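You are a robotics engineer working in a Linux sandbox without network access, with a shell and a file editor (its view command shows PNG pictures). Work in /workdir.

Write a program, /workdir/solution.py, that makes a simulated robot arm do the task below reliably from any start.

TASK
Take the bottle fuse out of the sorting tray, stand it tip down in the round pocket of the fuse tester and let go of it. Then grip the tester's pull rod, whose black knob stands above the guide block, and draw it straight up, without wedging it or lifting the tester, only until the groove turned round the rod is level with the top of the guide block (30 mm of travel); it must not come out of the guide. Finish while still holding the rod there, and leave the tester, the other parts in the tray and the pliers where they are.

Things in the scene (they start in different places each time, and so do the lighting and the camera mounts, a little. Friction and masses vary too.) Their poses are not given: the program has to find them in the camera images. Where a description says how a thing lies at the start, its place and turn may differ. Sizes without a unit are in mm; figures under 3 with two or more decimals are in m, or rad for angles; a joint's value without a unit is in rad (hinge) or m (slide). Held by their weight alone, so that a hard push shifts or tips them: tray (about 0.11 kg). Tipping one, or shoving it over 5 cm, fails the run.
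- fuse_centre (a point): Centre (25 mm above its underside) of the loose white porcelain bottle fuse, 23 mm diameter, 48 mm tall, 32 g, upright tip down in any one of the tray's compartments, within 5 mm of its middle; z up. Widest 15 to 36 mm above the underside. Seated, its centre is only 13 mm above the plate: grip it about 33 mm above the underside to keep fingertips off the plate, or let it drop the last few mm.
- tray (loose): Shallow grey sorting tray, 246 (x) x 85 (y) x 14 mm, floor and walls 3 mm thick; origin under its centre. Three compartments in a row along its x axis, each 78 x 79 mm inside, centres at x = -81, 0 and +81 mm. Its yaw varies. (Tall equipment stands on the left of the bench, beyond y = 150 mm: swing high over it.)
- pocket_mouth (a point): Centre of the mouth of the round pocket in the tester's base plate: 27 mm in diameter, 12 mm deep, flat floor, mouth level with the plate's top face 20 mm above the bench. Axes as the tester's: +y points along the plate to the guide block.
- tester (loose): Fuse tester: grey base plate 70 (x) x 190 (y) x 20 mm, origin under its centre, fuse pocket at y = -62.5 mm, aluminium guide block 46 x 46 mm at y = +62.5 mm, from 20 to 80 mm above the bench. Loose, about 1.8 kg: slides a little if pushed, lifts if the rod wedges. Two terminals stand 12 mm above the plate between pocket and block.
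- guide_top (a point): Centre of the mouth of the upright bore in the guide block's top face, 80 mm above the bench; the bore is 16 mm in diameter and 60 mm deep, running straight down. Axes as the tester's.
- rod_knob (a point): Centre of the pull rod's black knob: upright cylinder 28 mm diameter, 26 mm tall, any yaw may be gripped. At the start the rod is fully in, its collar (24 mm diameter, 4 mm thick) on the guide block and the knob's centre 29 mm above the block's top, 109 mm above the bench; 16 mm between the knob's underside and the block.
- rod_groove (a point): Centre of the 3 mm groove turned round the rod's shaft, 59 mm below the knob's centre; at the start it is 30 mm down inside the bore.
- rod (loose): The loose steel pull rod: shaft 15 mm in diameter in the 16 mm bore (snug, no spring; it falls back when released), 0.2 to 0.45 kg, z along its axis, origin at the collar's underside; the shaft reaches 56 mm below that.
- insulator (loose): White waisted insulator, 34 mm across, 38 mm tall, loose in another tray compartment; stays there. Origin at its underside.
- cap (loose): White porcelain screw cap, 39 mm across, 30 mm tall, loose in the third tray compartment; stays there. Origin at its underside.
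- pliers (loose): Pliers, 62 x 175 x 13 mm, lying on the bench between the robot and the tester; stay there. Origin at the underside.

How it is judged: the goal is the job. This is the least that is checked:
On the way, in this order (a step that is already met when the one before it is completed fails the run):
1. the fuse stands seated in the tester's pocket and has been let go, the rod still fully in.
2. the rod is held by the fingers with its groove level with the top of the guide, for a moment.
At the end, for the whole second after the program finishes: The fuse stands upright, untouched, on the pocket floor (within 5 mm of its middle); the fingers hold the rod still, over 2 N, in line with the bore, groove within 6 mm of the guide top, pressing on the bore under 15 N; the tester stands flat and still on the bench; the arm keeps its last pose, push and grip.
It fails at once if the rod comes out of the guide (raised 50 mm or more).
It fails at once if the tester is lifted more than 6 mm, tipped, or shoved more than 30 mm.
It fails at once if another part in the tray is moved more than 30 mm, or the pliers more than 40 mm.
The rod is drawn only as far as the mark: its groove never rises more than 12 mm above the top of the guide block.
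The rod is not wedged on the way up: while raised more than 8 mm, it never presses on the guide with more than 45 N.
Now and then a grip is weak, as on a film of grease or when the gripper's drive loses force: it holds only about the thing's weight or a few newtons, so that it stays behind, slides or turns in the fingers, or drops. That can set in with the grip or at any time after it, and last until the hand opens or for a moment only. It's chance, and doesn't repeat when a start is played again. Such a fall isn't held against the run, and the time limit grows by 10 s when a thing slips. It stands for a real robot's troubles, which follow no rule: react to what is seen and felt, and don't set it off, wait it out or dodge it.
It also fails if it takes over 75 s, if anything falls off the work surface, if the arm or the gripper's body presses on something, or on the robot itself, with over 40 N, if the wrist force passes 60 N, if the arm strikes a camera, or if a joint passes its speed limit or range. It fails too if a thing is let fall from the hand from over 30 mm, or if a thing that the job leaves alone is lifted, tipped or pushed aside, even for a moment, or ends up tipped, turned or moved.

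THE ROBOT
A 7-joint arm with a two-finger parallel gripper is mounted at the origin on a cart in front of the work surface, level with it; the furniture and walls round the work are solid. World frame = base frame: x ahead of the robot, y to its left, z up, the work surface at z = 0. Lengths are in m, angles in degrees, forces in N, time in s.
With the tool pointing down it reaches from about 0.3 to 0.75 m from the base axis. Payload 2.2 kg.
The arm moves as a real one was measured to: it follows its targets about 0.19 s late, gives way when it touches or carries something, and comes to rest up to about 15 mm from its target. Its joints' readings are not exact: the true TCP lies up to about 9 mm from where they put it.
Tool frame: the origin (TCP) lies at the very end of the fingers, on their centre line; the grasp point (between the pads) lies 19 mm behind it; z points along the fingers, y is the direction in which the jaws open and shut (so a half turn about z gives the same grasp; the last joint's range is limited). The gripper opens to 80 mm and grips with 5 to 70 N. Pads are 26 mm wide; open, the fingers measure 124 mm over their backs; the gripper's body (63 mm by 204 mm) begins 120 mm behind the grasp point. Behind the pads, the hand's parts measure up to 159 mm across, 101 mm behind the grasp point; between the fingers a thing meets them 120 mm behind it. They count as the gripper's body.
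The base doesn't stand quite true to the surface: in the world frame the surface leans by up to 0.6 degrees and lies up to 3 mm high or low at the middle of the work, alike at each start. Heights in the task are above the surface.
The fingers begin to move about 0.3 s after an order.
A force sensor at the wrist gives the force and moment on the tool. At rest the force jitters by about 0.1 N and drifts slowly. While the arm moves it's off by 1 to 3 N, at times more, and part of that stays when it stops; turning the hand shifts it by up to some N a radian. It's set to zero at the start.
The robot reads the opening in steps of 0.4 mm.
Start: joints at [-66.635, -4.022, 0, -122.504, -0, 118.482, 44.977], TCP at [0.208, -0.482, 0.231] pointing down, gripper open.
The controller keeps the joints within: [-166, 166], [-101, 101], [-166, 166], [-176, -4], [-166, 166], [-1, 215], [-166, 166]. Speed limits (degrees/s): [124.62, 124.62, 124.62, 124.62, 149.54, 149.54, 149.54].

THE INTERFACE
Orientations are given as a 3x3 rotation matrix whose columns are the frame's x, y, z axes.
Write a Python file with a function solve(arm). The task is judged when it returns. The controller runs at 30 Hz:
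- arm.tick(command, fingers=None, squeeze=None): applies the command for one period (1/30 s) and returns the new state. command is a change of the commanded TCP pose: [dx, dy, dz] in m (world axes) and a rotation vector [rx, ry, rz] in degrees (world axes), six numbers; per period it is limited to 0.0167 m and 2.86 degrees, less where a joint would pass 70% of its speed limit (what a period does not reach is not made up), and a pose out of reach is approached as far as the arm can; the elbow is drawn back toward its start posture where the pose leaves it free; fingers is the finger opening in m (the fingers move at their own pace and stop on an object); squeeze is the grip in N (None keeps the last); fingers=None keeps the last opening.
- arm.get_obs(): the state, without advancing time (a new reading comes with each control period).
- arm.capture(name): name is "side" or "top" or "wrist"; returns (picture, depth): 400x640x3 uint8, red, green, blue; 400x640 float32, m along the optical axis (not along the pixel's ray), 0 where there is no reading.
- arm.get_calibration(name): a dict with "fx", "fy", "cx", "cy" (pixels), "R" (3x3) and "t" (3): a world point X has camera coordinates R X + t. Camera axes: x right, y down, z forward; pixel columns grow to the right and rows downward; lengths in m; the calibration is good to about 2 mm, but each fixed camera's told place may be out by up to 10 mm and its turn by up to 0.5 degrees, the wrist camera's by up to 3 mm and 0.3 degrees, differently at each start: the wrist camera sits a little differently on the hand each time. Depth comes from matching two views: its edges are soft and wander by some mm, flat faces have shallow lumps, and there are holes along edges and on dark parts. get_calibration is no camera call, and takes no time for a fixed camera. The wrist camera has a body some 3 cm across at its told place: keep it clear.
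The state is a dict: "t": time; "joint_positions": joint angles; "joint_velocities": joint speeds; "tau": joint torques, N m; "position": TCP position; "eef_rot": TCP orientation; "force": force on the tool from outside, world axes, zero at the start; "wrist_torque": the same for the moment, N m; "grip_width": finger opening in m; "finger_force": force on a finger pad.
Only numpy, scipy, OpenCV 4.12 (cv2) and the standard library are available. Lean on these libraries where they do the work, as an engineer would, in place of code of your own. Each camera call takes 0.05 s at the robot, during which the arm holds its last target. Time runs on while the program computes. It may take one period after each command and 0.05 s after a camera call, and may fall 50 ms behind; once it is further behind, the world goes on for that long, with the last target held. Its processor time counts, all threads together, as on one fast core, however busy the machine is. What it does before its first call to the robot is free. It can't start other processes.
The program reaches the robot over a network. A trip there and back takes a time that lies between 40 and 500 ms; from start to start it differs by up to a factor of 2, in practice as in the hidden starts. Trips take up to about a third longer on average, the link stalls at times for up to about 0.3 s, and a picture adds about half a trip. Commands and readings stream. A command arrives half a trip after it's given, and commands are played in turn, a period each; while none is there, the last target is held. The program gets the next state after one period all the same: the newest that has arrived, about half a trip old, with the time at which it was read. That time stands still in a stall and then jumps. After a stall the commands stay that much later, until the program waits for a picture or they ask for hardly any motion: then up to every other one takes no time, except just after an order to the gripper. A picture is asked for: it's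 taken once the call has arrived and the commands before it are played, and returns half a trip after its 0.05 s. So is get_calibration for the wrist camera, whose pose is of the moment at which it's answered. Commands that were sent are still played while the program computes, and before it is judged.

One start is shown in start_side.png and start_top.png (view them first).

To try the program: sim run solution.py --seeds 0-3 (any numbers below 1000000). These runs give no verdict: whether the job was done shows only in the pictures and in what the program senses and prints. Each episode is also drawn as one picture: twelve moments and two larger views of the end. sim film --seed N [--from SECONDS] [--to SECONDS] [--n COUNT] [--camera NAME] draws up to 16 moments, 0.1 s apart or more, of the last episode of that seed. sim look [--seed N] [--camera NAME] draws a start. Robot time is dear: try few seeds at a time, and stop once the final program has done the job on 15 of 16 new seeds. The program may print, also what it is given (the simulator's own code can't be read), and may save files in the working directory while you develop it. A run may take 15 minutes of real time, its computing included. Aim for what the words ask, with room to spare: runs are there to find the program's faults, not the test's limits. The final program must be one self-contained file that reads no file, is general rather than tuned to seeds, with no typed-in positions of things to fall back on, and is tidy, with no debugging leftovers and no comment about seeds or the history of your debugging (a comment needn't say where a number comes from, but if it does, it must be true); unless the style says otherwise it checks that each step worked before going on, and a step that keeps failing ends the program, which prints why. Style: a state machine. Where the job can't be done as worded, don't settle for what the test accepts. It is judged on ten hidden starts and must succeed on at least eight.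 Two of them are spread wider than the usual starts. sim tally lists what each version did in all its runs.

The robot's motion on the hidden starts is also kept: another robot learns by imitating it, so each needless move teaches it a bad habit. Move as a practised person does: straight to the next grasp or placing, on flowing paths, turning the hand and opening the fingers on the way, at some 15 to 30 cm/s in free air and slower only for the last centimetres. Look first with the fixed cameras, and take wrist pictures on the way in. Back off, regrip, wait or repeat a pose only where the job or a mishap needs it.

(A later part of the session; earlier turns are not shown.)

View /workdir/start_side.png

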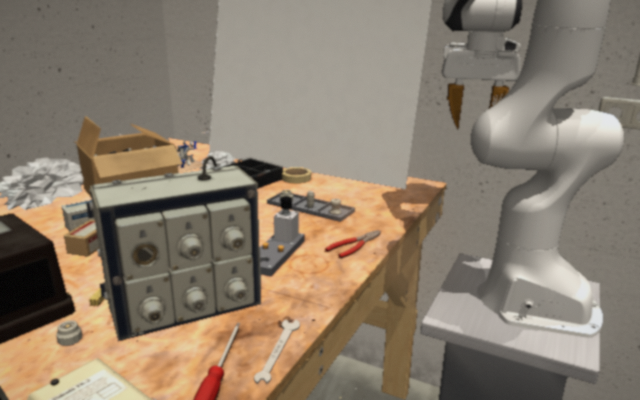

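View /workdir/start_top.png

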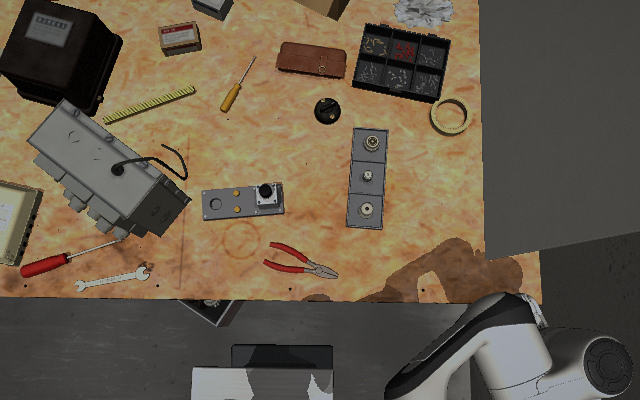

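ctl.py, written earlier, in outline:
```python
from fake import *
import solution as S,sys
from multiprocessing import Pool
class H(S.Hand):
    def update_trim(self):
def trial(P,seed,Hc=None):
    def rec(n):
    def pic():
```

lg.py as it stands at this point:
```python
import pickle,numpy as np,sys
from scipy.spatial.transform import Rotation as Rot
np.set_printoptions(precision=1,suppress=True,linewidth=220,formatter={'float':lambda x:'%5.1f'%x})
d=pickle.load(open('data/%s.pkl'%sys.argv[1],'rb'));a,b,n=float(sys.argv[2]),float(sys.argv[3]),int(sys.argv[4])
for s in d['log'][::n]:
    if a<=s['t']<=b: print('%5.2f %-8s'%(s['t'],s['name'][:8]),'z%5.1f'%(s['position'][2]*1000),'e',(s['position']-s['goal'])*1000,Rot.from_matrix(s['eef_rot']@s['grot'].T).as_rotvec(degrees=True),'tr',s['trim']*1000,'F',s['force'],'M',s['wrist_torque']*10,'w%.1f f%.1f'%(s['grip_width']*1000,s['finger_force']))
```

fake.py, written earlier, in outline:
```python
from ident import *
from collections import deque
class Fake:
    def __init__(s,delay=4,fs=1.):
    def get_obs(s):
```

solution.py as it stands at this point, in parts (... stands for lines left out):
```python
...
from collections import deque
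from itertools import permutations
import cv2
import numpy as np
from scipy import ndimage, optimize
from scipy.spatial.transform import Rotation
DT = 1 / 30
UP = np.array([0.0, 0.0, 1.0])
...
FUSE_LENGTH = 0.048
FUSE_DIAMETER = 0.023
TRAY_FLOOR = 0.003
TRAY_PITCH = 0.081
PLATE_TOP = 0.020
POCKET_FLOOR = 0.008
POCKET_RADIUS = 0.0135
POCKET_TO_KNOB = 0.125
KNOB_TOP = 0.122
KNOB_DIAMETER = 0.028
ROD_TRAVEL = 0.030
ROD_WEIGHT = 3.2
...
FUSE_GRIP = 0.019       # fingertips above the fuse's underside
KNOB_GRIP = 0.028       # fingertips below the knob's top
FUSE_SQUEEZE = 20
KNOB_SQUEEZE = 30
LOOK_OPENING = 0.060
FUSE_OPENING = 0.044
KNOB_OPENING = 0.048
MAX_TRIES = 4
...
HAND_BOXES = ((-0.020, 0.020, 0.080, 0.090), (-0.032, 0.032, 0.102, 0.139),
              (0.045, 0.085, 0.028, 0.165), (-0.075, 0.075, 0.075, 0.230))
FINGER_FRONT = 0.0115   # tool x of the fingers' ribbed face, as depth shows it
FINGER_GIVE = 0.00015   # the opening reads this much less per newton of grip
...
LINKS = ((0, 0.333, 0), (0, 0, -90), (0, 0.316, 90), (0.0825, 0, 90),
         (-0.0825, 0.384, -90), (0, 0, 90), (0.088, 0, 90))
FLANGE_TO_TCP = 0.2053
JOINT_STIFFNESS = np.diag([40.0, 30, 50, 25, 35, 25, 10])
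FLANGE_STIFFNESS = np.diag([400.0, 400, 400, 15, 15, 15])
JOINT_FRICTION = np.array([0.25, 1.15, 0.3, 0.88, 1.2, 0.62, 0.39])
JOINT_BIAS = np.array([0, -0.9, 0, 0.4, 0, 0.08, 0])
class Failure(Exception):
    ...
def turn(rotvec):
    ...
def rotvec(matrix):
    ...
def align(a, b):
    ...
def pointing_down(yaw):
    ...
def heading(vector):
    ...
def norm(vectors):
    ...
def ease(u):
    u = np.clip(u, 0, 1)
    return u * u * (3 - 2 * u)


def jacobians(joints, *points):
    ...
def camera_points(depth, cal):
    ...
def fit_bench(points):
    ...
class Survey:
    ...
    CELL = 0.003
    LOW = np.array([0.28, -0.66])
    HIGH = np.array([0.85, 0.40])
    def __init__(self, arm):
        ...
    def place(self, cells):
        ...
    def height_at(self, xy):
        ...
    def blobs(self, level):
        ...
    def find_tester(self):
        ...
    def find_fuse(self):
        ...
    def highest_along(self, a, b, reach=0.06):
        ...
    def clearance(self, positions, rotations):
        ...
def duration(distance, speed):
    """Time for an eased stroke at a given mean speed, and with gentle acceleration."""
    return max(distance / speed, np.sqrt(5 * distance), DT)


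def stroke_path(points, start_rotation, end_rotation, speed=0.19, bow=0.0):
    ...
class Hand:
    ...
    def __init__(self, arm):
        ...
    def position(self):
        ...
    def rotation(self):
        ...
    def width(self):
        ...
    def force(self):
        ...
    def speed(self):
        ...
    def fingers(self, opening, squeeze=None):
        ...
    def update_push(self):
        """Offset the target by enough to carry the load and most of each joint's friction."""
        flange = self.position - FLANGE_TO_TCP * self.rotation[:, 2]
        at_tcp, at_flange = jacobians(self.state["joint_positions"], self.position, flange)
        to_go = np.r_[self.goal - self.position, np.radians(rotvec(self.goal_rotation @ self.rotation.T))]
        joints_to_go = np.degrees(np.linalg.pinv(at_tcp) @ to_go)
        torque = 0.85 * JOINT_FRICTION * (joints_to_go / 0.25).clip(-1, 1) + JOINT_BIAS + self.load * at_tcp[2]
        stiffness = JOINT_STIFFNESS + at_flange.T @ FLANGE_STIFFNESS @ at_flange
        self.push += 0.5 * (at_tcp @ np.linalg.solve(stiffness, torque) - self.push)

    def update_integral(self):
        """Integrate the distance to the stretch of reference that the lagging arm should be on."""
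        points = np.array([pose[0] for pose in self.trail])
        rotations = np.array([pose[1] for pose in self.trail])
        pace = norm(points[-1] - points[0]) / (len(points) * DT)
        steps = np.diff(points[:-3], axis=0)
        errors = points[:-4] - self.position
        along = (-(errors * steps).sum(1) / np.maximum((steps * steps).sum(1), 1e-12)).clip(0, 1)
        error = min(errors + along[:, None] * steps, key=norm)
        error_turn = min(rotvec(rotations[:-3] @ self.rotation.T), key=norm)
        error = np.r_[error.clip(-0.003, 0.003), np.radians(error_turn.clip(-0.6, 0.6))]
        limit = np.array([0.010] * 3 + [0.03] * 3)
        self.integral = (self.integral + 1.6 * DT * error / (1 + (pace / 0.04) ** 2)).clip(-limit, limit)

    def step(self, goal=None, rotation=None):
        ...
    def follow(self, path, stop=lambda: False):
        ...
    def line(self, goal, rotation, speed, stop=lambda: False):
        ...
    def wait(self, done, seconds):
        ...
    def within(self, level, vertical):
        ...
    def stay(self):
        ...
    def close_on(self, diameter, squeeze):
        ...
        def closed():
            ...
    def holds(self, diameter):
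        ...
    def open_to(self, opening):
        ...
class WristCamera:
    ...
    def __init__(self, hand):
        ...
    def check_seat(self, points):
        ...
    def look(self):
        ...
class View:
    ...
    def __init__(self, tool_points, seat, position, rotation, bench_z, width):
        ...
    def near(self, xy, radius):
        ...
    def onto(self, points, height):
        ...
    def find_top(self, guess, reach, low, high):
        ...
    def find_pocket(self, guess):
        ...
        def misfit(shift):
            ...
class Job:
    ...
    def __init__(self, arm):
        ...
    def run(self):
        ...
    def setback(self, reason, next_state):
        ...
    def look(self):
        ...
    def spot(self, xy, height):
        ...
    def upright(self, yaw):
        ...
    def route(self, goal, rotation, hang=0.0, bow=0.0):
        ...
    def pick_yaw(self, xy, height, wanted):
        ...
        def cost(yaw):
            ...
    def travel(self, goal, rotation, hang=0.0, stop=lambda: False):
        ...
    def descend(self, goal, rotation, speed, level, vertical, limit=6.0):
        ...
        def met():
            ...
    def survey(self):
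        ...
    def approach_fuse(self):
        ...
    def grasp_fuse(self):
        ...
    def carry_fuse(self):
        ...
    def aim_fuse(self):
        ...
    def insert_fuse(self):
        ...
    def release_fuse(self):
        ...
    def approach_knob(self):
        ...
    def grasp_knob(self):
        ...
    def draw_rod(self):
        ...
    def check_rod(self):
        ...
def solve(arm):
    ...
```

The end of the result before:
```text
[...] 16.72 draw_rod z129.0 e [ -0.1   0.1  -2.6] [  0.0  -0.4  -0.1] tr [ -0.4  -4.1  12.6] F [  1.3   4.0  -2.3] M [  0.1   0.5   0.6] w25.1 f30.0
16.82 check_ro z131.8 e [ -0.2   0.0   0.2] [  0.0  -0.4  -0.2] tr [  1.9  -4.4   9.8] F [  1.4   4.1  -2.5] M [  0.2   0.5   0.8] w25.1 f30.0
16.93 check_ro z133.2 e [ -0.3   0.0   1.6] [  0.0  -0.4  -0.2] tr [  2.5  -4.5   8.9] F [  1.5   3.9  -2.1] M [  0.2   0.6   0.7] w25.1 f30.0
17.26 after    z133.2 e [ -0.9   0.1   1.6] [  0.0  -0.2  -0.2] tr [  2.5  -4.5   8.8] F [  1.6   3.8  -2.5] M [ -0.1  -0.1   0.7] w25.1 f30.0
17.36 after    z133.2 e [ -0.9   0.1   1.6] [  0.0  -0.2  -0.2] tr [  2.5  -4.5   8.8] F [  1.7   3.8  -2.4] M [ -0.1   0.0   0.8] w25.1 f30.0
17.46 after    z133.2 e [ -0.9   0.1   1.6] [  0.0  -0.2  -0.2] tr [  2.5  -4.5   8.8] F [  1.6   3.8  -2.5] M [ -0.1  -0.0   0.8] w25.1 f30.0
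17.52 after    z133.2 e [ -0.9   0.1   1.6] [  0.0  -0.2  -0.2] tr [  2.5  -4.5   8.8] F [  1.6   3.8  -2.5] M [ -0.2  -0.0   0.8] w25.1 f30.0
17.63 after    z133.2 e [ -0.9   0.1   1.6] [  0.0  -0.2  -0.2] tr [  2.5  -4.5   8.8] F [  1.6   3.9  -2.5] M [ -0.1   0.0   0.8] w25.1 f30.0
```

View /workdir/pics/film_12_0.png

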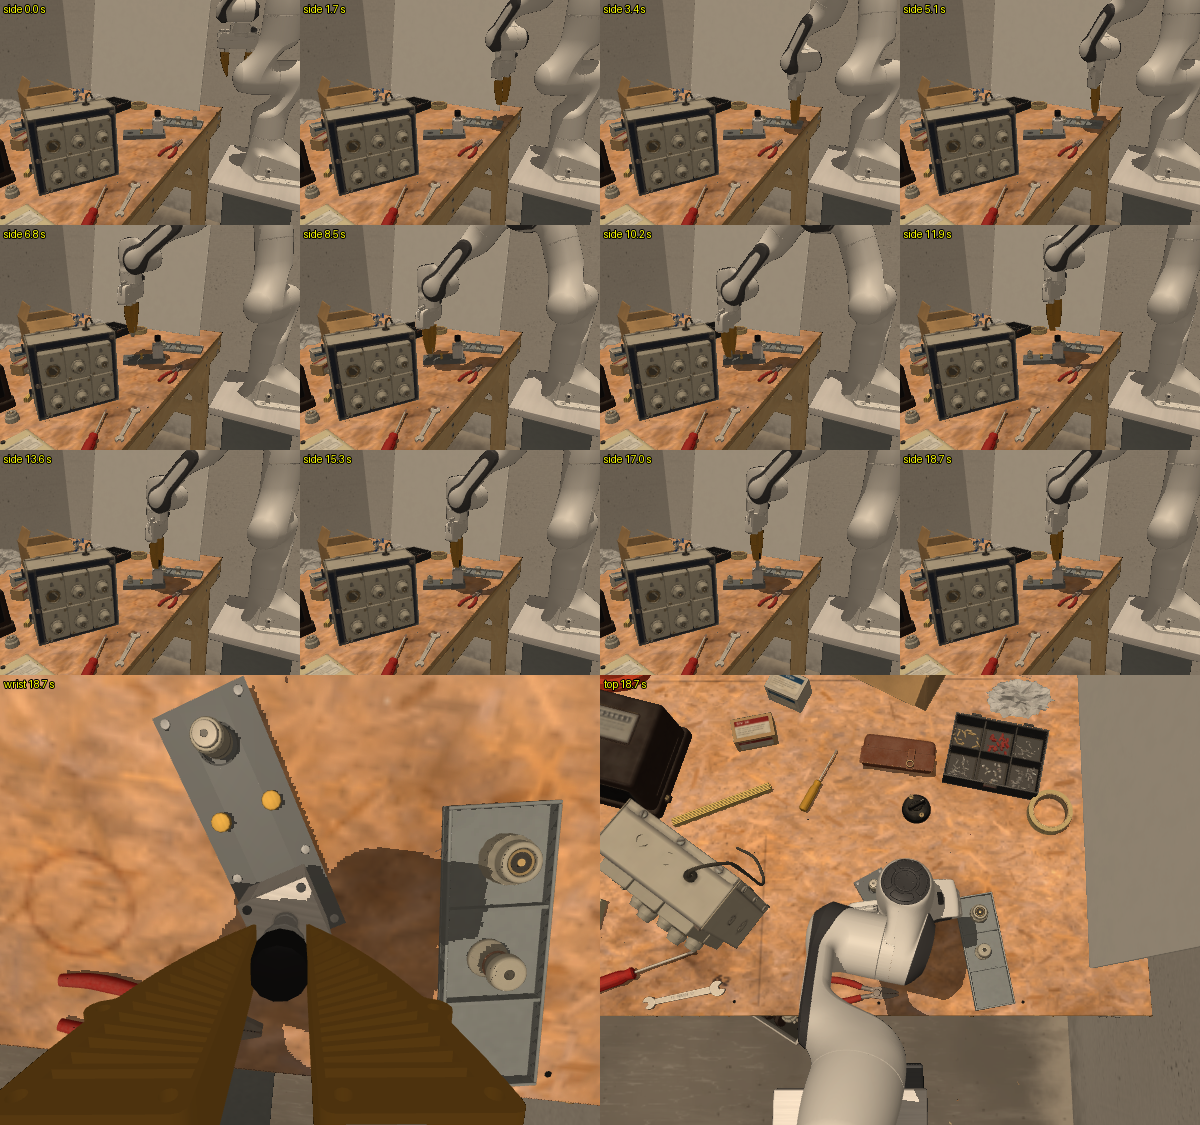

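```bash
cd /workdir; cat > ctl2.py <<'E'
from ctl import *
src=open('solution.py').read()
def ev(P):
    s=src
    s=s.replace("np.degrees(np.linalg.pinv(at_tcp) @ to_go)","np.degrees(np.linalg.pinv(at_tcp) @ (to_go - %f*at_tcp@np.radians(self.state['joint_velocities'])))"%P['lead'])
    s=s.replace("0.85 * JOINT","%f * JOINT"%P['c']).replace("self.integral + 1.6","self.integral + %f"%P['ki']).replace("/ 0.25)","/ %f)"%P['d']).replace("np.sqrt(5 *","np.sqrt(%f *"%P['acc'])
    if P['mj']: s=s.replace("u * u * (3 - 2 * u)","u**3*(10-15*u+6*u*u)")
    S.__dict__.update({});exec(s,S.__dict__)
    return P,np.sqrt((np.array([trial(P,k,S.Hand) for k in range(8)])**2).mean(0))
if __name__=='__main__':
    B=dict(lead=0,c=.85,ki=1.6,d=.25,mj=0,acc=5)
    Ps=[B,dict(B,lead=.2),dict(B,lead=.35),dict(B,mj=1),dict(B,mj=1,lead=.25),dict(B,mj=1,lead=.25,ki=1),dict(B,mj=1,lead=.25,d=.15),dict(B,mj=1,lead=.25,d=.15,ki=1,c=.95)]
    for P,r in Pool(4).map(ev,Ps): print(P,'\n  xy1',r[:4,0],'xy2',r[:4,1],'z1',r[:4,2],'z2',r[:4,3],'rot',r[:4,4])
E
OMP_NUM_THREADS=1 python3 ctl2.py
cat solution.py tail.py > dev.py; cat >> dev.py <<'E'
def carry_fuse(self):
    hand=self.hand; R=self.upright(self.yaw)
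    P,Rs=self.route(self.spot(self.pocket,.078),R,FUSE_GRIP)
    k=int(len(P)*.5)
    hand.follow((P[:k],Rs[:k])); hand.fingers(.08)
    hand.follow((P[k:],Rs[k:]))
    hand.line(self.spot(P[k+5][:2],.17)-.05*R[:,0],R,.15); self.look()
    hand.wait(lambda:False,1); self.look()
Job.carry_fuse=carry_fuse
E
sim run dev.py --seeds 2-5
```

```text
{'lead': 0, 'c': 0.85, 'ki': 1.6, 'd': 0.25, 'mj': 0, 'acc': 5} 
  xy1 [  2.18   2.15   1.24   1.23] xy2 [  1.55   0.96   0.95   0.93] z1 [  1.74   1.12   0.23   1.50] z2 [  0.86   0.66   0.28   0.53] rot [  0.35   0.28   0.15   0.12]
{'lead': 0.2, 'c': 0.85, 'ki': 1.6, 'd': 0.25, 'mj': 0, 'acc': 5} 
  xy1 [  2.57   2.01   0.89   1.50] xy2 [  1.32   1.47   0.76   0.98] z1 [  0.68   1.19   0.51   1.15] z2 [  0.71   1.01   0.40   0.81] rot [  0.27   0.26   0.12   0.14]
{'lead': 0.35, 'c': 0.85, 'ki': 1.6, 'd': 0.25, 'mj': 0, 'acc': 5} 
  xy1 [  4.42   3.27   1.01   2.57] xy2 [  1.72   2.05   1.30   1.15] z1 [  3.37   1.51   1.03   2.93] z2 [  0.69   1.25   0.88   0.72] rot [  0.34   0.32   0.23   0.16]
{'lead': 0, 'c': 0.85, 'ki': 1.6, 'd': 0.25, 'mj': 1, 'acc': 5} 
  xy1 [  2.06   2.31   1.31   1.24] xy2 [  1.76   1.16   0.94   0.99] z1 [  2.00   1.18   0.24   1.93] z2 [  0.89   0.70   0.31   0.61] rot [  0.36   0.30   0.15   0.17]
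{'lead': 0.25, 'c': 0.85, 'ki': 1.6, 'd': 0.25, 'mj': 1, 'acc': 5} 
  xy1 [  2.99   2.71   0.99   2.00] xy2 [  1.20   1.79   0.96   1.11] z1 [  1.10   1.50   0.48   0.99] z2 [  0.71   1.27   0.43   0.60] rot [  0.22   0.28   0.19   0.16]
{'lead': 0.25, 'c': 0.85, 'ki': 1, 'd': 0.25, 'mj': 1, 'acc': 5} 
  xy1 [  3.17   2.71   0.99   1.45] xy2 [  1.23   1.79   0.98   1.06] z1 [  0.94   1.29   0.61   1.04] z2 [  0.34   1.05   0.47   0.80] rot [  0.26   0.25   0.20   0.16]
{'lead': 0.25, 'c': 0.85, 'ki': 1.6, 'd': 0.15, 'mj': 1, 'acc': 5} 
  xy1 [  2.93   2.83   1.02   2.06] xy2 [  1.63   1.89   1.15   0.91] z1 [  1.04   1.43   0.45   0.97] z2 [  0.61   1.17   0.32   0.40] rot [  0.32   0.28   0.19   0.13]
{'lead': 0.25, 'c': 0.95, 'ki': 1, 'd': 0.15, 'mj': 1, 'acc': 5} 
  xy1 [  2.79   2.75   1.21   1.67] xy2 [  1.14   1.70   0.87   1.01] z1 [  0.92   1.39   0.57   1.16] z2 [  0.16   0.98   0.48   0.53] rot [  0.26   0.23   0.15   0.14]
seed 2: ran (11.11 s, 0.11 s of it while the program computed)
  peaks (forces smoothed over 0.04 s; joint_speed as a share of its limit): {'wrist_N': 1.81, 'joint_speed': 0.2}
  printed:
       find_top guess [ 544.66 -263.55] -> [ 538.95 -270.91   50.19] hand [ 543.91 -264.65   81.83]
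    survey@0.0 approach_fuse@0.0 grasp_fuse@3.3 carry_fuse@5.0 end@9.1
    r81380
seed 3: ran (11.35 s, 0.06 s of it while the program computed)
  peaks (forces smoothed over 0.04 s; joint_speed as a share of its limit): {'wrist_N': 1.57, 'joint_speed': 0.24}
  printed:
       find_top guess [ 545.67 -232.62] -> [ 543.35 -229.4    50.31] hand [ 544.51 -233.29   80.95]
    survey@0.0 approach_fuse@0.0 grasp_fuse@3.2 carry_fuse@4.9 end@9.4
    r28332
seed 4: ran (13.23 s, 0.12 s of it while the program computed)
  peaks (forces smoothed over 0.04 s; joint_speed as a share of its limit): {'wrist_N': 1.76, 'joint_speed': 0.21}
  printed:
       find_top guess [ 595.29 -291.34] -> [ 602.52 -297.82   50.16] hand [ 594.81 -293.36   82.76]
    survey@0.0 approach_fuse@0.0 grasp_fuse@3.6 carry_fuse@6.9 end@11.3
    r18952
seed 5: ran (12.93 s, 0.07 s of it while the program computed)
  peaks (forces smoothed over 0.04 s; joint_speed as a share of its limit): {'wrist_N': 1.55, 'joint_speed': 0.29}
  printed:
       find_top guess [ 569.8 -398.4] -> [ 568.19 -399.88   50.46] hand [ 568.41 -399.68   81.69]
    survey@0.0 approach_fuse@0.0 grasp_fuse@3.4 carry_fuse@5.2 end@11.0
    r83184
seed 2 drawn, picture: /workdir/pics/film_16_2.png
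seed 3 drawn, picture: /workdir/pics/film_16_3.png
seed 4 drawn, picture: /workdir/pics/film_16_4.png
seed 5 drawn, picture: /workdir/pics/film_16_5.png
4 run
```

```bash
cd /workdir; cat > vw.py <<'E'
import pickle,numpy as np,cv2,sys
import solution as S
def get(n,i):
    d=pickle.load(open(f'data/{n}.pkl','rb'));p=d['pics'][i];c=d['cal']['wrist']
    T=S.camera_points(p['dep'],c)@p['mount'].T+p['seat']
    return p,T,d
if __name__=='__main__':
    rows=[]
    for a in sys.argv[1:]:
        n,i=a.split(':');p,T,d=get(n,int(i));h=np.full((400,640),-1.);h[p['dep']>0]=(T@p['rotation'].T+p['position'])[:,2]
        z=cv2.applyColorMap(np.clip((h+.005)/.065*255,0,255).astype(np.uint8),cv2.COLORMAP_TURBO);z[h<-.5]=0
        rows.append(np.hstack([p['im'][:,60:580,::-1],z[:,60:580]]))
    if len(rows)%2: rows.append(rows[0]*0)
    cv2.imwrite('a.png',np.vstack([np.hstack(rows[i:i+2]) for i in range(0,len(rows),2)]))
E
python3 vw.py r81380:2 r81380:3 r28332:2 r28332:3 r18952:2 r18952:3 r83184:2 r83184:3; python3 lg.py r18952 3.5 7 3
```

View /workdir/a.png

```text
 3.74 grasp_fu z 90.2 e [ -0.4  -1.0   1.8] [ -0.1   0.0  -0.2] tr [  3.4   0.3   1.6] F [  3.4  -0.9   0.1] M [ -0.9  -0.5   0.3] w60.0 f0.0
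 3.84 grasp_fu z 90.2 e [ -1.2   0.0   9.2] [  0.1   0.0  -0.2] tr [  3.7  -4.5  -0.7] F [  3.1  -0.9   0.2] M [ -0.9  -0.3   0.3] w60.0 f0.0
 3.94 grasp_fu z 90.1 e [ -2.6   1.2  20.5] [  0.3   0.0  -0.2] tr [  2.9  -5.6  -1.1] F [  3.2  -0.9   0.1] M [ -0.8  -0.8   0.3] w60.0 f0.0
 3.97 grasp_fu z 90.0 e [ -4.3   2.4  33.5] [  0.6   0.0  -0.2] tr [  2.3  -5.4  -1.4] F [  3.2  -1.2   0.1] M [ -0.8  -0.7   0.3] w60.0 f0.0
 3.97 grasp_fu z 90.0 e [ -5.8   3.7  46.2] [  0.9   0.0  -0.2] tr [  1.7  -5.2  -1.5] F [  3.2  -1.2   0.1] M [ -0.8  -0.7   0.3] w60.0 f0.0
 4.22 grasp_fu z 75.9 e [ -6.0   2.2  42.0] [  0.4   0.3  -0.1] tr [  3.1  -5.8  -1.1] F [  3.9  -1.1  -0.4] M [ -0.9  -0.8   0.3] w47.7 f0.0
 4.34 grasp_fu z 68.7 e [ -6.3   3.4  39.9] [  0.5   0.4   0.0] tr [  4.8  -6.5  -0.7] F [  3.2  -0.9  -0.6] M [ -0.3  -0.4   0.3] w44.2 f0.0
 4.44 grasp_fu z 63.5 e [ -5.4   2.6  34.9] [  0.4   0.3   0.0] tr [  5.9  -7.0  -0.5] F [  3.4  -1.6   0.5] M [ -0.6  -0.7   0.4] w44.2 f0.0
 4.54 grasp_fu z 55.1 e [ -4.3   1.3  26.5] [  0.2   0.2   0.0] tr [  6.7  -7.3  -0.4] F [  3.4  -0.6  -0.4] M [ -0.7  -0.7   0.3] w44.2 f0.0
 4.64 grasp_fu z 43.8 e [ -3.6   0.7  15.2] [  0.1   0.2   0.0] tr [  6.9  -7.2  -0.4] F [  4.1  -1.5  -0.4] M [ -0.6  -0.7   0.2] w44.2 f0.0
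 4.74 grasp_fu z 33.2 e [ -3.5   0.6   4.6] [  0.1   0.3   0.1] tr [  7.7  -6.0  -0.5] F [  3.8  -1.3  -0.3] M [ -0.5  -0.4   0.3] w44.2 f0.0
 4.84 grasp_fu z 27.0 e [ -3.4   0.5  -1.6] [  0.0   0.4   0.1] tr [  8.8  -3.3  -0.3] F [  3.7  -0.7   0.3] M [ -0.3  -0.4   0.4] w44.2 f0.0
 4.94 grasp_fu z 25.7 e [ -2.4  -0.3  -2.9] [ -0.1   0.4   0.2] tr [  6.6   0.0   3.3] F [  3.0  -0.8  -0.3] M [ -0.5  -0.6   0.3] w44.2 f0.0
 5.03 grasp_fu z 26.8 e [ -1.1  -1.4  -1.8] [ -0.3   0.3   0.2] tr [  3.7   2.3   5.4] F [  3.1  -0.7  -0.2] M [ -0.5  -0.8   0.3] w44.2 f0.0
 5.14 grasp_fu z 28.0 e [  0.3  -2.1  -0.6] [ -0.4   0.2   0.2] tr [  1.4   3.9   5.7] F [  3.3  -0.5   0.0] M [ -0.5  -0.6   0.3] w44.2 f0.0
 5.24 grasp_fu z 28.5 e [  0.9  -2.3  -0.1] [ -0.5   0.1   0.2] tr [  0.6   4.6   5.7] F [  3.4  -0.9  -0.2] M [ -0.5  -0.5   0.3] w44.2 f0.0
 5.34 grasp_fu z 28.6 e [  1.3  -1.8  -0.0] [ -0.3   0.0   0.1] tr [  0.3   5.0   5.7] F [  2.9  -1.2   0.1] M [ -0.6  -0.5   0.4] w44.2 f0.0
 5.43 grasp_fu z 28.6 e [  1.6  -1.0  -0.0] [ -0.1  -0.0  -0.1] tr [ -0.3   4.4   5.8] F [  2.9  -0.9  -0.1] M [ -0.6  -0.4   0.4] w44.2 f0.0
 5.54 grasp_fu z 28.6 e [  1.9  -0.2  -0.0] [  0.0  -0.1  -0.3] tr [ -1.5   2.0   5.8] F [  3.1  -1.1  -0.3] M [ -0.5  -0.3   0.4] w44.2 f0.0
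 5.64 grasp_fu z 28.6 e [  2.1   0.3  -0.0] [  0.2  -0.2  -0.4] tr [ -2.8  -0.2   5.8] F [  3.3  -0.7   0.0] M [ -0.6  -0.4   0.4] w44.2 f0.0
 5.73 grasp_fu z 28.6 e [  2.4   0.9  -0.1] [  0.3  -0.2  -0.4] tr [ -3.5  -1.3   5.8] F [  3.4  -1.2   0.1] M [ -0.6  -0.3   0.3] w44.2 f0.0
 5.84 grasp_fu z 28.6 e [  2.4   1.0  -0.0] [  0.4  -0.3  -0.3] tr [ -4.0  -1.6   5.8] F [  3.0  -0.9   0.0] M [ -0.6  -0.5   0.3] w44.2 f0.0
 5.94 grasp_fu z 28.5 e [  2.0   0.3  -0.1] [  0.3  -0.2  -0.2] tr [ -4.3  -1.7   5.9] F [  3.1  -1.1  -0.1] M [ -0.6  -0.4   0.2] w44.2 f0.0
 6.03 grasp_fu z 28.3 e [  1.4  -0.7  -0.3] [  0.1  -0.1   0.0] tr [ -4.1  -0.7   6.0] F [  3.3  -1.3  -0.1] M [ -0.6  -0.4   0.4] w44.2 f0.0
 6.14 grasp_fu z 28.3 e [  1.0  -1.6  -0.3] [ -0.2   0.1   0.1] tr [ -3.0   2.4   6.1] F [  3.3  -1.0  -0.4] M [ -0.5  -0.4   0.4] w44.2 f0.0
 6.24 grasp_fu z 28.3 e [  0.8  -2.0  -0.3] [ -0.4   0.1   0.2] tr [ -2.1   4.9   6.1] F [  3.2  -1.0   0.1] M [ -0.3  -0.6   0.4] w44.2 f0.0
 6.33 grasp_fu z 28.4 e [  0.7  -2.3  -0.2] [ -0.5   0.2   0.2] tr [ -2.0   5.6   6.1] F [  3.0  -1.0   0.1] M [ -0.3  -0.6   0.4] w44.2 f0.0
 6.44 grasp_fu z 28.5 e [  0.6  -2.6  -0.1] [ -0.7   0.3   0.2] tr [ -1.9   6.0   6.0] F [  3.2  -1.1   0.1] M [ -0.5  -0.5   0.3] w44.2 f0.0
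 6.53 grasp_fu z 28.7 e [  0.8  -2.5   0.1] [ -0.6   0.2   0.2] tr [ -1.9   6.4   5.8] F [  3.4  -1.1   0.1] M [ -0.6  -0.4   0.4] w39.8 f0.0
 6.64 grasp_fu z 28.8 e [  1.3  -1.2   0.2] [ -0.3   0.1  -0.1] tr [ -1.9   6.6   5.7] F [  3.3  -1.3   0.2] M [ -0.6  -0.5   0.2] w29.8 f0.0
 6.74 grasp_fu z 28.9 e [  1.7  -0.0   0.3] [ -0.0  -0.0  -0.2] tr [ -2.5   5.4   5.4] F [  2.9  -1.0   0.2] M [ -1.1  -0.2   0.3] w20.1 f6.3
 6.83 grasp_fu z 28.9 e [  1.8   0.8   0.3] [  0.2  -0.1  -0.1] tr [ -3.8   2.3   5.1] F [  3.4  -1.0   0.1] M [ -0.8  -0.4   0.3] w19.0 f20.0
 6.92 carry_fu z 28.9 e [  1.9   1.4  -2.2] [  0.3  -0.2  -0.0] tr [ -6.5   1.0   5.9] F [  3.6  -0.9   0.4] M [ -0.8  -0.4   0.4] w19.0 f20.0
```

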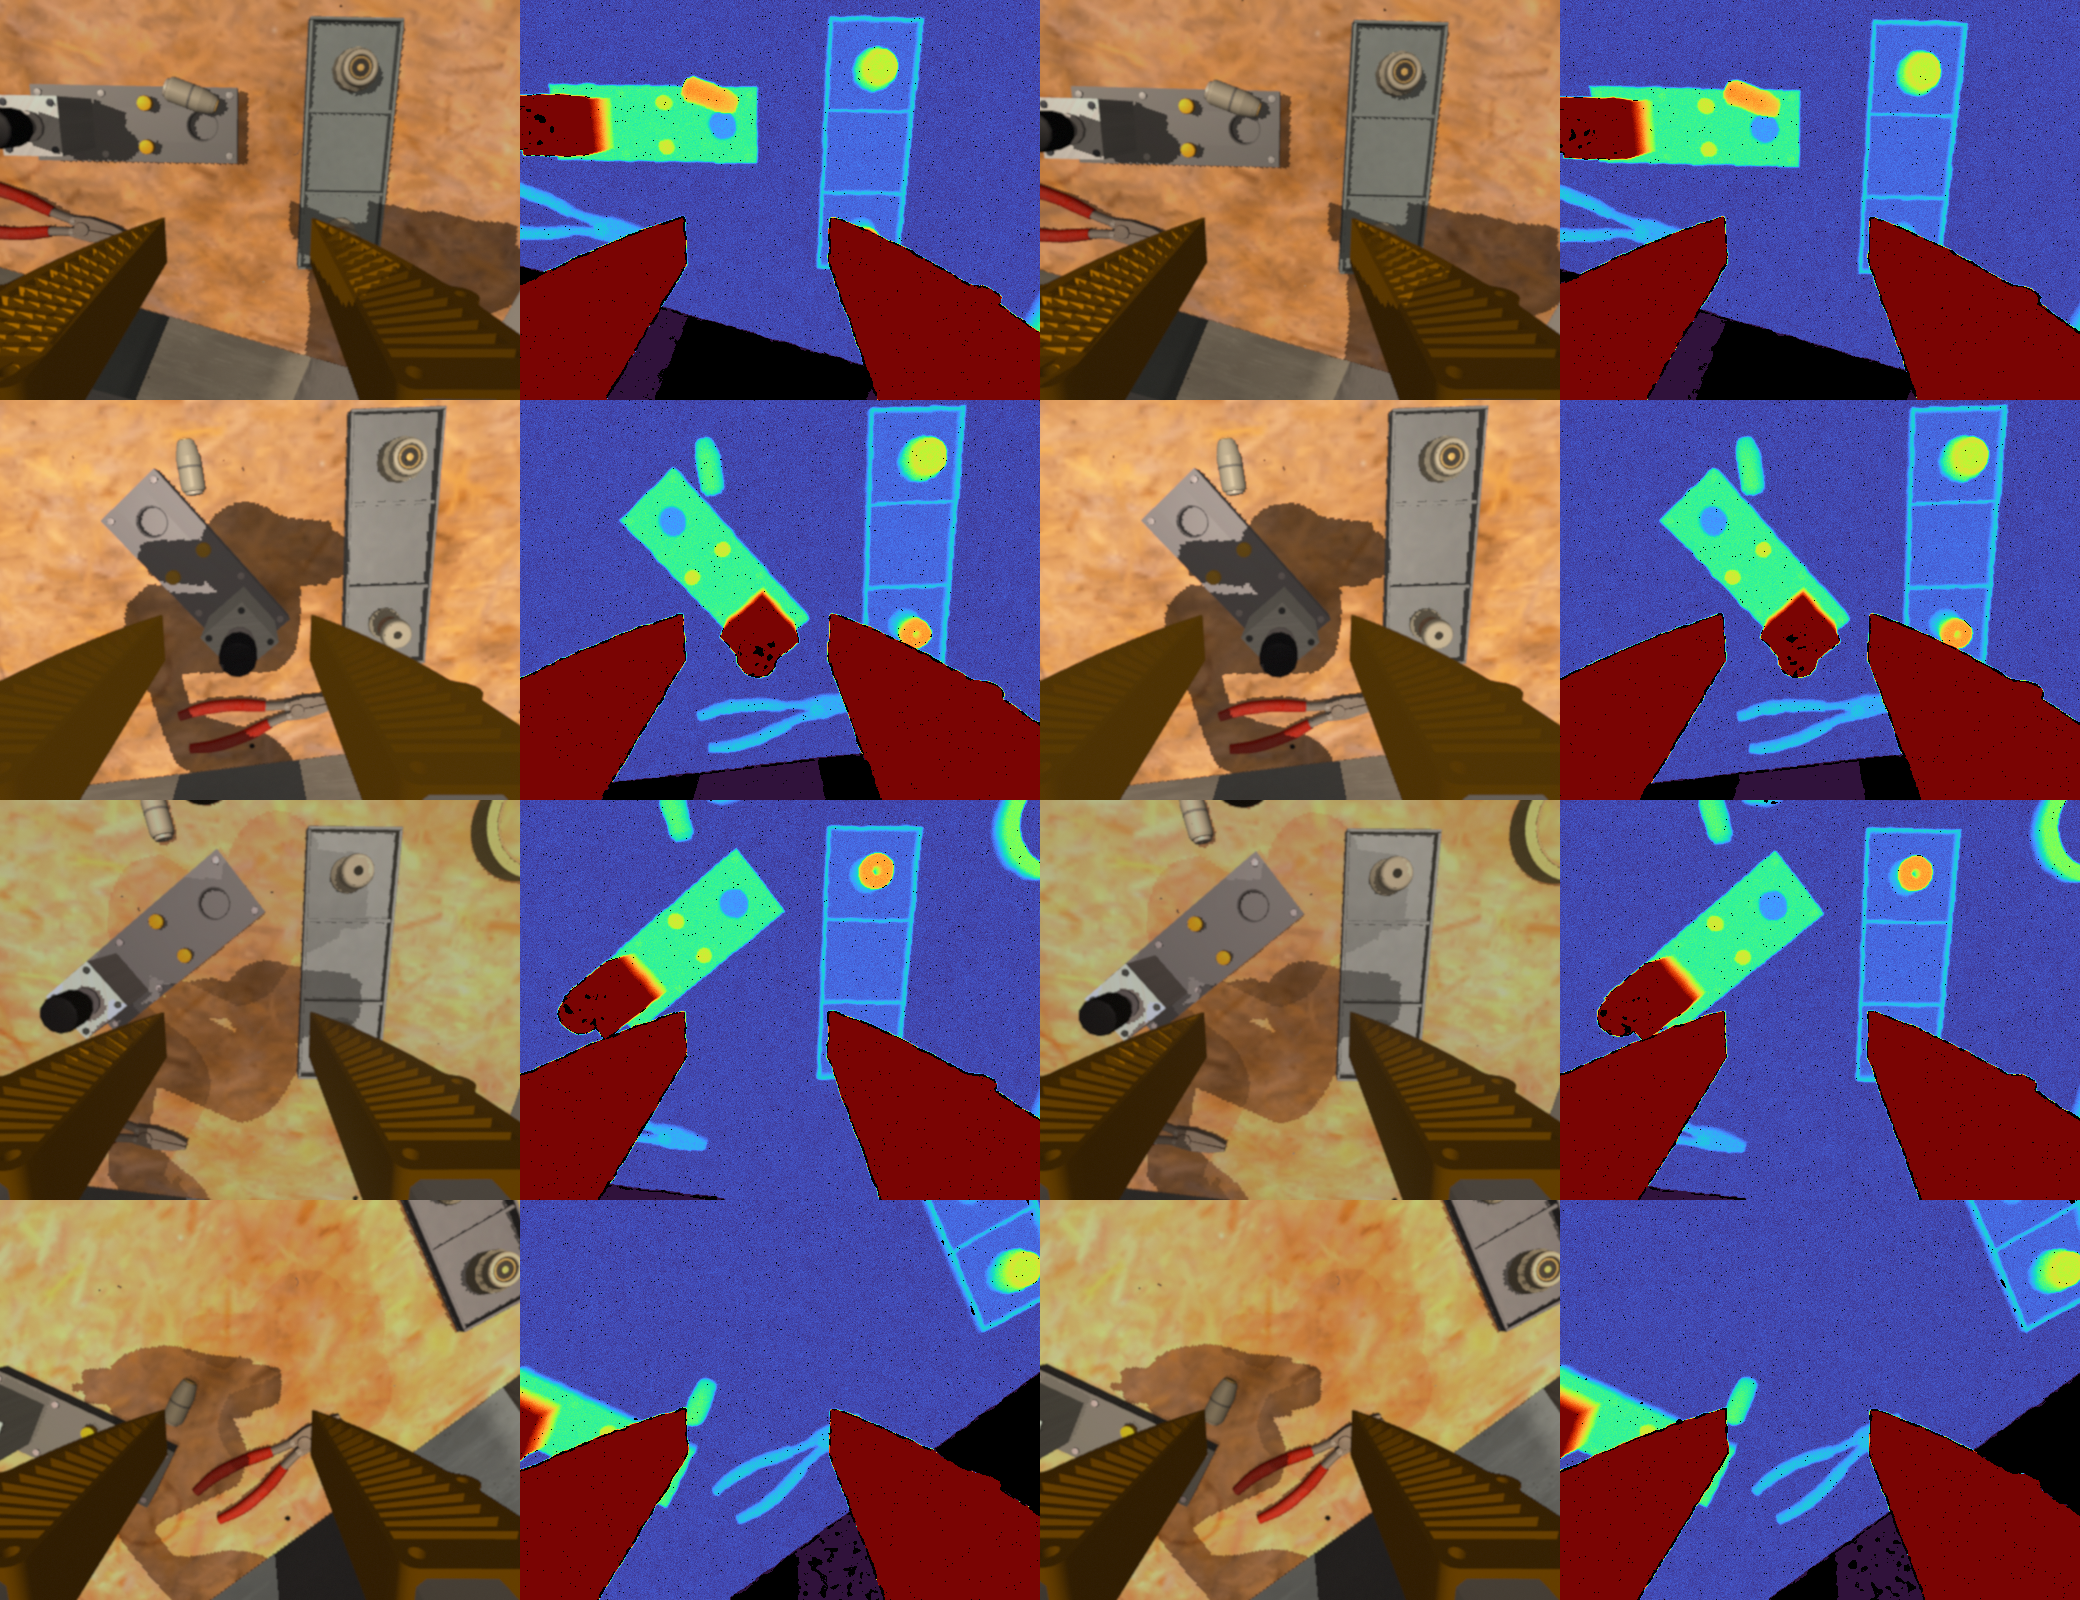

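```bash
cd /workdir; cat > ctl3.py <<'E'
from fake import *
import solution as S
from multiprocessing import Pool
src=open('solution.py').read()
def trial(seed):
    r=np.random.default_rng(seed);a=Fake(r.integers(4,9),r.uniform(.85,1.1,7));h=S.Hand(a)
    f=np.array([r.uniform(.36,.64),r.uniform(-.4,-.2),.09]);p=np.array([r.uniform(.42,.64),r.uniform(-.15,.1),.08]);R=S.pointing_down(r.uniform(-20,20));out=[]
    def rec(n):
        e=[]
        for i in range(n): h.step();e.append(h.position-h.goal)
        e=np.array(e[12:])*1000;out.append(np.sqrt((e**2).mean(0)))
    def pic():
        h.wait(lambda:h.speed<.02 and h.within(.02,.02),1)
        for i in range(6):a.tick(np.zeros(6))
    h.line(f,R,.19);pic();h.line(f+[*r.uniform(-.012,.012,2),-.065],S.turn([1.5,0,0])@R,.09);rec(40);R=h.goal_rotation
    h.follow(S.stroke_path(np.array([h.goal,np.r_[h.goal[:2],.08],p]),R,R));pic()
    h.line(p+[*(r.uniform(-.012,.012,2)+[.016,0]),-.035],R,.09);rec(24)
    t=r.uniform(0,6.3);k=np.r_[p[:2]+.125*np.array([np.cos(t),np.sin(t)]),.15]
    h.follow(S.stroke_path(np.array([h.goal,np.r_[h.goal[:2],.15],k]),R,R));pic()
    h.line(k+[*r.uniform(-.004,.004,2),-.056],R,.08);rec(40)
    return out
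def ev(P):
    s=src
    s=s.replace("np.degrees(np.linalg.pinv(at_tcp) @ to_go)","np.degrees(np.linalg.pinv(at_tcp) @ (to_go - %f*at_tcp@np.radians(self.state['joint_velocities'])))"%P['lead'])
    s=s.replace("0.85 * JOINT","np.array(%s) * JOINT"%[P['c1'],P['c'],P['c1'],P['c'],P['c5'],P['c'],P['c5']]).replace("self.integral + 1.6","self.integral + %f"%P['ki']).replace("/ 0.25)","/ %f)"%P['d']).replace("self.push += 0.5","self.push += %f"%P['a'])
    exec(s,S.__dict__)
    r=np.array([trial(k) for k in range(12)])
    return P,np.sqrt((r**2).mean(0)),r.max((0,1))
if __name__=='__main__':
    B=dict(lead=0.1,c=.85,c1=.85,c5=.85,ki=1.6,d=.25,a=.5)
    Ps=[dict(B,lead=0),B,dict(B,c1=0),dict(B,c5=.6),dict(B,c1=0,c5=.6),dict(B,d=.5),dict(B,ki=.8),dict(B,ki=.8,c1=.3),dict(B,ki=.8,c1=.3,d=.4),dict(B,ki=.8,c1=.3,c5=.7,lead=.15),dict(B,ki=.4,c1=.3),dict(B,ki=.8,c1=.3,a=.9)]
    for P,r,m in Pool(4).map(ev,Ps): print(list(P.values()),r.ravel(),m,round(np.sqrt((r**2).mean()),2))
E
OMP_NUM_THREADS=1 python3 ctl3.py
cat > prof.py <<'E'
from vw import *
out=[]
for n,i,uv in(('r28332',3,(250,66)),('r81380',3,(252,98))):
    p,T,d=get(n,i);W=np.zeros((400,640,3));W[p['dep']>0]=T@p['rotation'].T+p['position']
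    c=W[uv[1],uv[0]];P=W[(np.linalg.norm(W[...,:2]-c[:2],axis=-1)<.028)&(W[...,2]>c[2]-.012)]
    m=P.mean(0);a=np.linalg.svd(P[:,:2]-m[:2],full_matrices=False)[2];s,t=((P[:,:2]-m[:2])@a.T).T
    print(c,[(round(x*1000),round(np.percentile(P[abs(s-x)<.001,2],85)*1000,1)) for x in np.arange(-.026,.027,.002) if (abs(s-x)<.001).sum()>2])
    out.append(cv2.resize(p['im'][uv[1]-40:uv[1]+40,uv[0]-40:uv[0]+40,::-1],None,fx=9,fy=9,interpolation=cv2.INTER_CUBIC))
cv2.imwrite('a.png',np.hstack(out))
E
python3 prof.py | sed 's/np.float64//g'
```

View /workdir/a.png

```text
[0, 0.85, 0.85, 0.85, 1.6, 0.25, 0.5] [  1.13   1.20   0.99   0.83   1.20   0.89   0.76   0.43   0.96] [  1.98   2.37   1.86] 0.96
[0.1, 0.85, 0.85, 0.85, 1.6, 0.25, 0.5] [  0.80   0.87   0.89   0.70   0.93   0.90   0.72   0.45   0.74] [  1.48   2.04   1.44] 0.79
[0.1, 0.85, 0, 0.85, 1.6, 0.25, 0.5] [  0.73   0.84   0.88   0.71   0.81   0.92   0.71   0.46   0.74] [  1.35   1.72   1.52] 0.77
[0.1, 0.85, 0.85, 0.6, 1.6, 0.25, 0.5] [  0.73   0.84   0.87   0.69   1.23   0.90   0.72   0.60   0.77] [  1.21   2.35   1.50] 0.83
[0.1, 0.85, 0, 0.6, 1.6, 0.25, 0.5] [  0.68   0.89   0.89   0.66   1.00   0.93   0.73   0.52   0.76] [  1.23   1.82   1.51] 0.8
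[0.1, 0.85, 0.85, 0.85, 1.6, 0.5, 0.5] [  1.03   0.90   1.12   0.72   0.94   0.98   0.71   0.58   0.92] [  1.54   1.90   1.99] 0.89
[0.1, 0.85, 0.85, 0.85, 0.8, 0.25, 0.5] [  0.85   0.85   0.90   0.56   0.86   0.75   0.51   0.54   0.63] [  1.36   1.83   1.29] 0.73
[0.1, 0.85, 0.3, 0.85, 0.8, 0.25, 0.5] [  0.81   0.80   0.88   0.57   0.80   0.75   0.52   0.56   0.63] [  1.33   1.55   1.30] 0.71
[0.1, 0.85, 0.3, 0.85, 0.8, 0.4, 0.5] [  1.02   0.84   1.10   0.53   0.80   0.78   0.39   0.63   0.72] [  1.71   1.52   1.74] 0.79
[0.15, 0.85, 0.3, 0.7, 0.8, 0.25, 0.5] [  1.17   0.80   0.71   0.68   0.82   0.88   0.50   0.62   0.59] [  2.03   1.53   1.32] 0.78
[0.1, 0.85, 0.3, 0.85, 0.4, 0.25, 0.5] [  0.93   0.77   0.93   0.60   0.74   0.77   0.44   0.63   0.67] [  1.49   1.39   1.44] 0.73
[0.1, 0.85, 0.3, 0.85, 0.8, 0.25, 0.9] [  0.96   0.78   0.93   0.54   0.78   0.69   0.48   0.58   0.53] [  1.51   1.52   1.38] 0.72
[ 0.63503169 -0.04753595  0.0226936 ] [(-26, (15.3)), (-24, (17.7)), (-22, (18.9)), (-20, (19.2)), (-18, (19.8)), (-16, (20.3)), (-14, (21.0)), (-12, (21.2)), (-10, (21.2)), (-8, (21.1)), (-6, (22.0)), (-4, (21.7)), (-2, (21.8)), (0, (22.0)), (2, (21.7)), (4, (22.1)), (6, (22.6)), (8, (21.6)), (10, (22.0)), (12, (22.4)), (14, (22.0)), (16, (21.8)), (18, (21.0)), (20, (19.8)), (22, (18.8)), (24, (19.2))]
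[ 0.54301973 -0.11824629  0.04191747] [(-24, (37.2)), (-22, (40.2)), (-20, (41.7)), (-18, (42.2)), (-16, (42.2)), (-14, (41.9)), (-12, (41.6)), (-10, (41.7)), (-8, (42.2)), (-6, (41.7)), (-4, (41.5)), (-2, (41.6)), (0, (41.4)), (2, (41.4)), (4, (41.5)), (6, (41.1)), (8, (41.3)), (10, (41.1)), (12, (40.2)), (14, (39.9)), (16, (38.8)), (18, (38.9)), (20, (38.3)), (22, (37.7)), (24, (35.5))]
```

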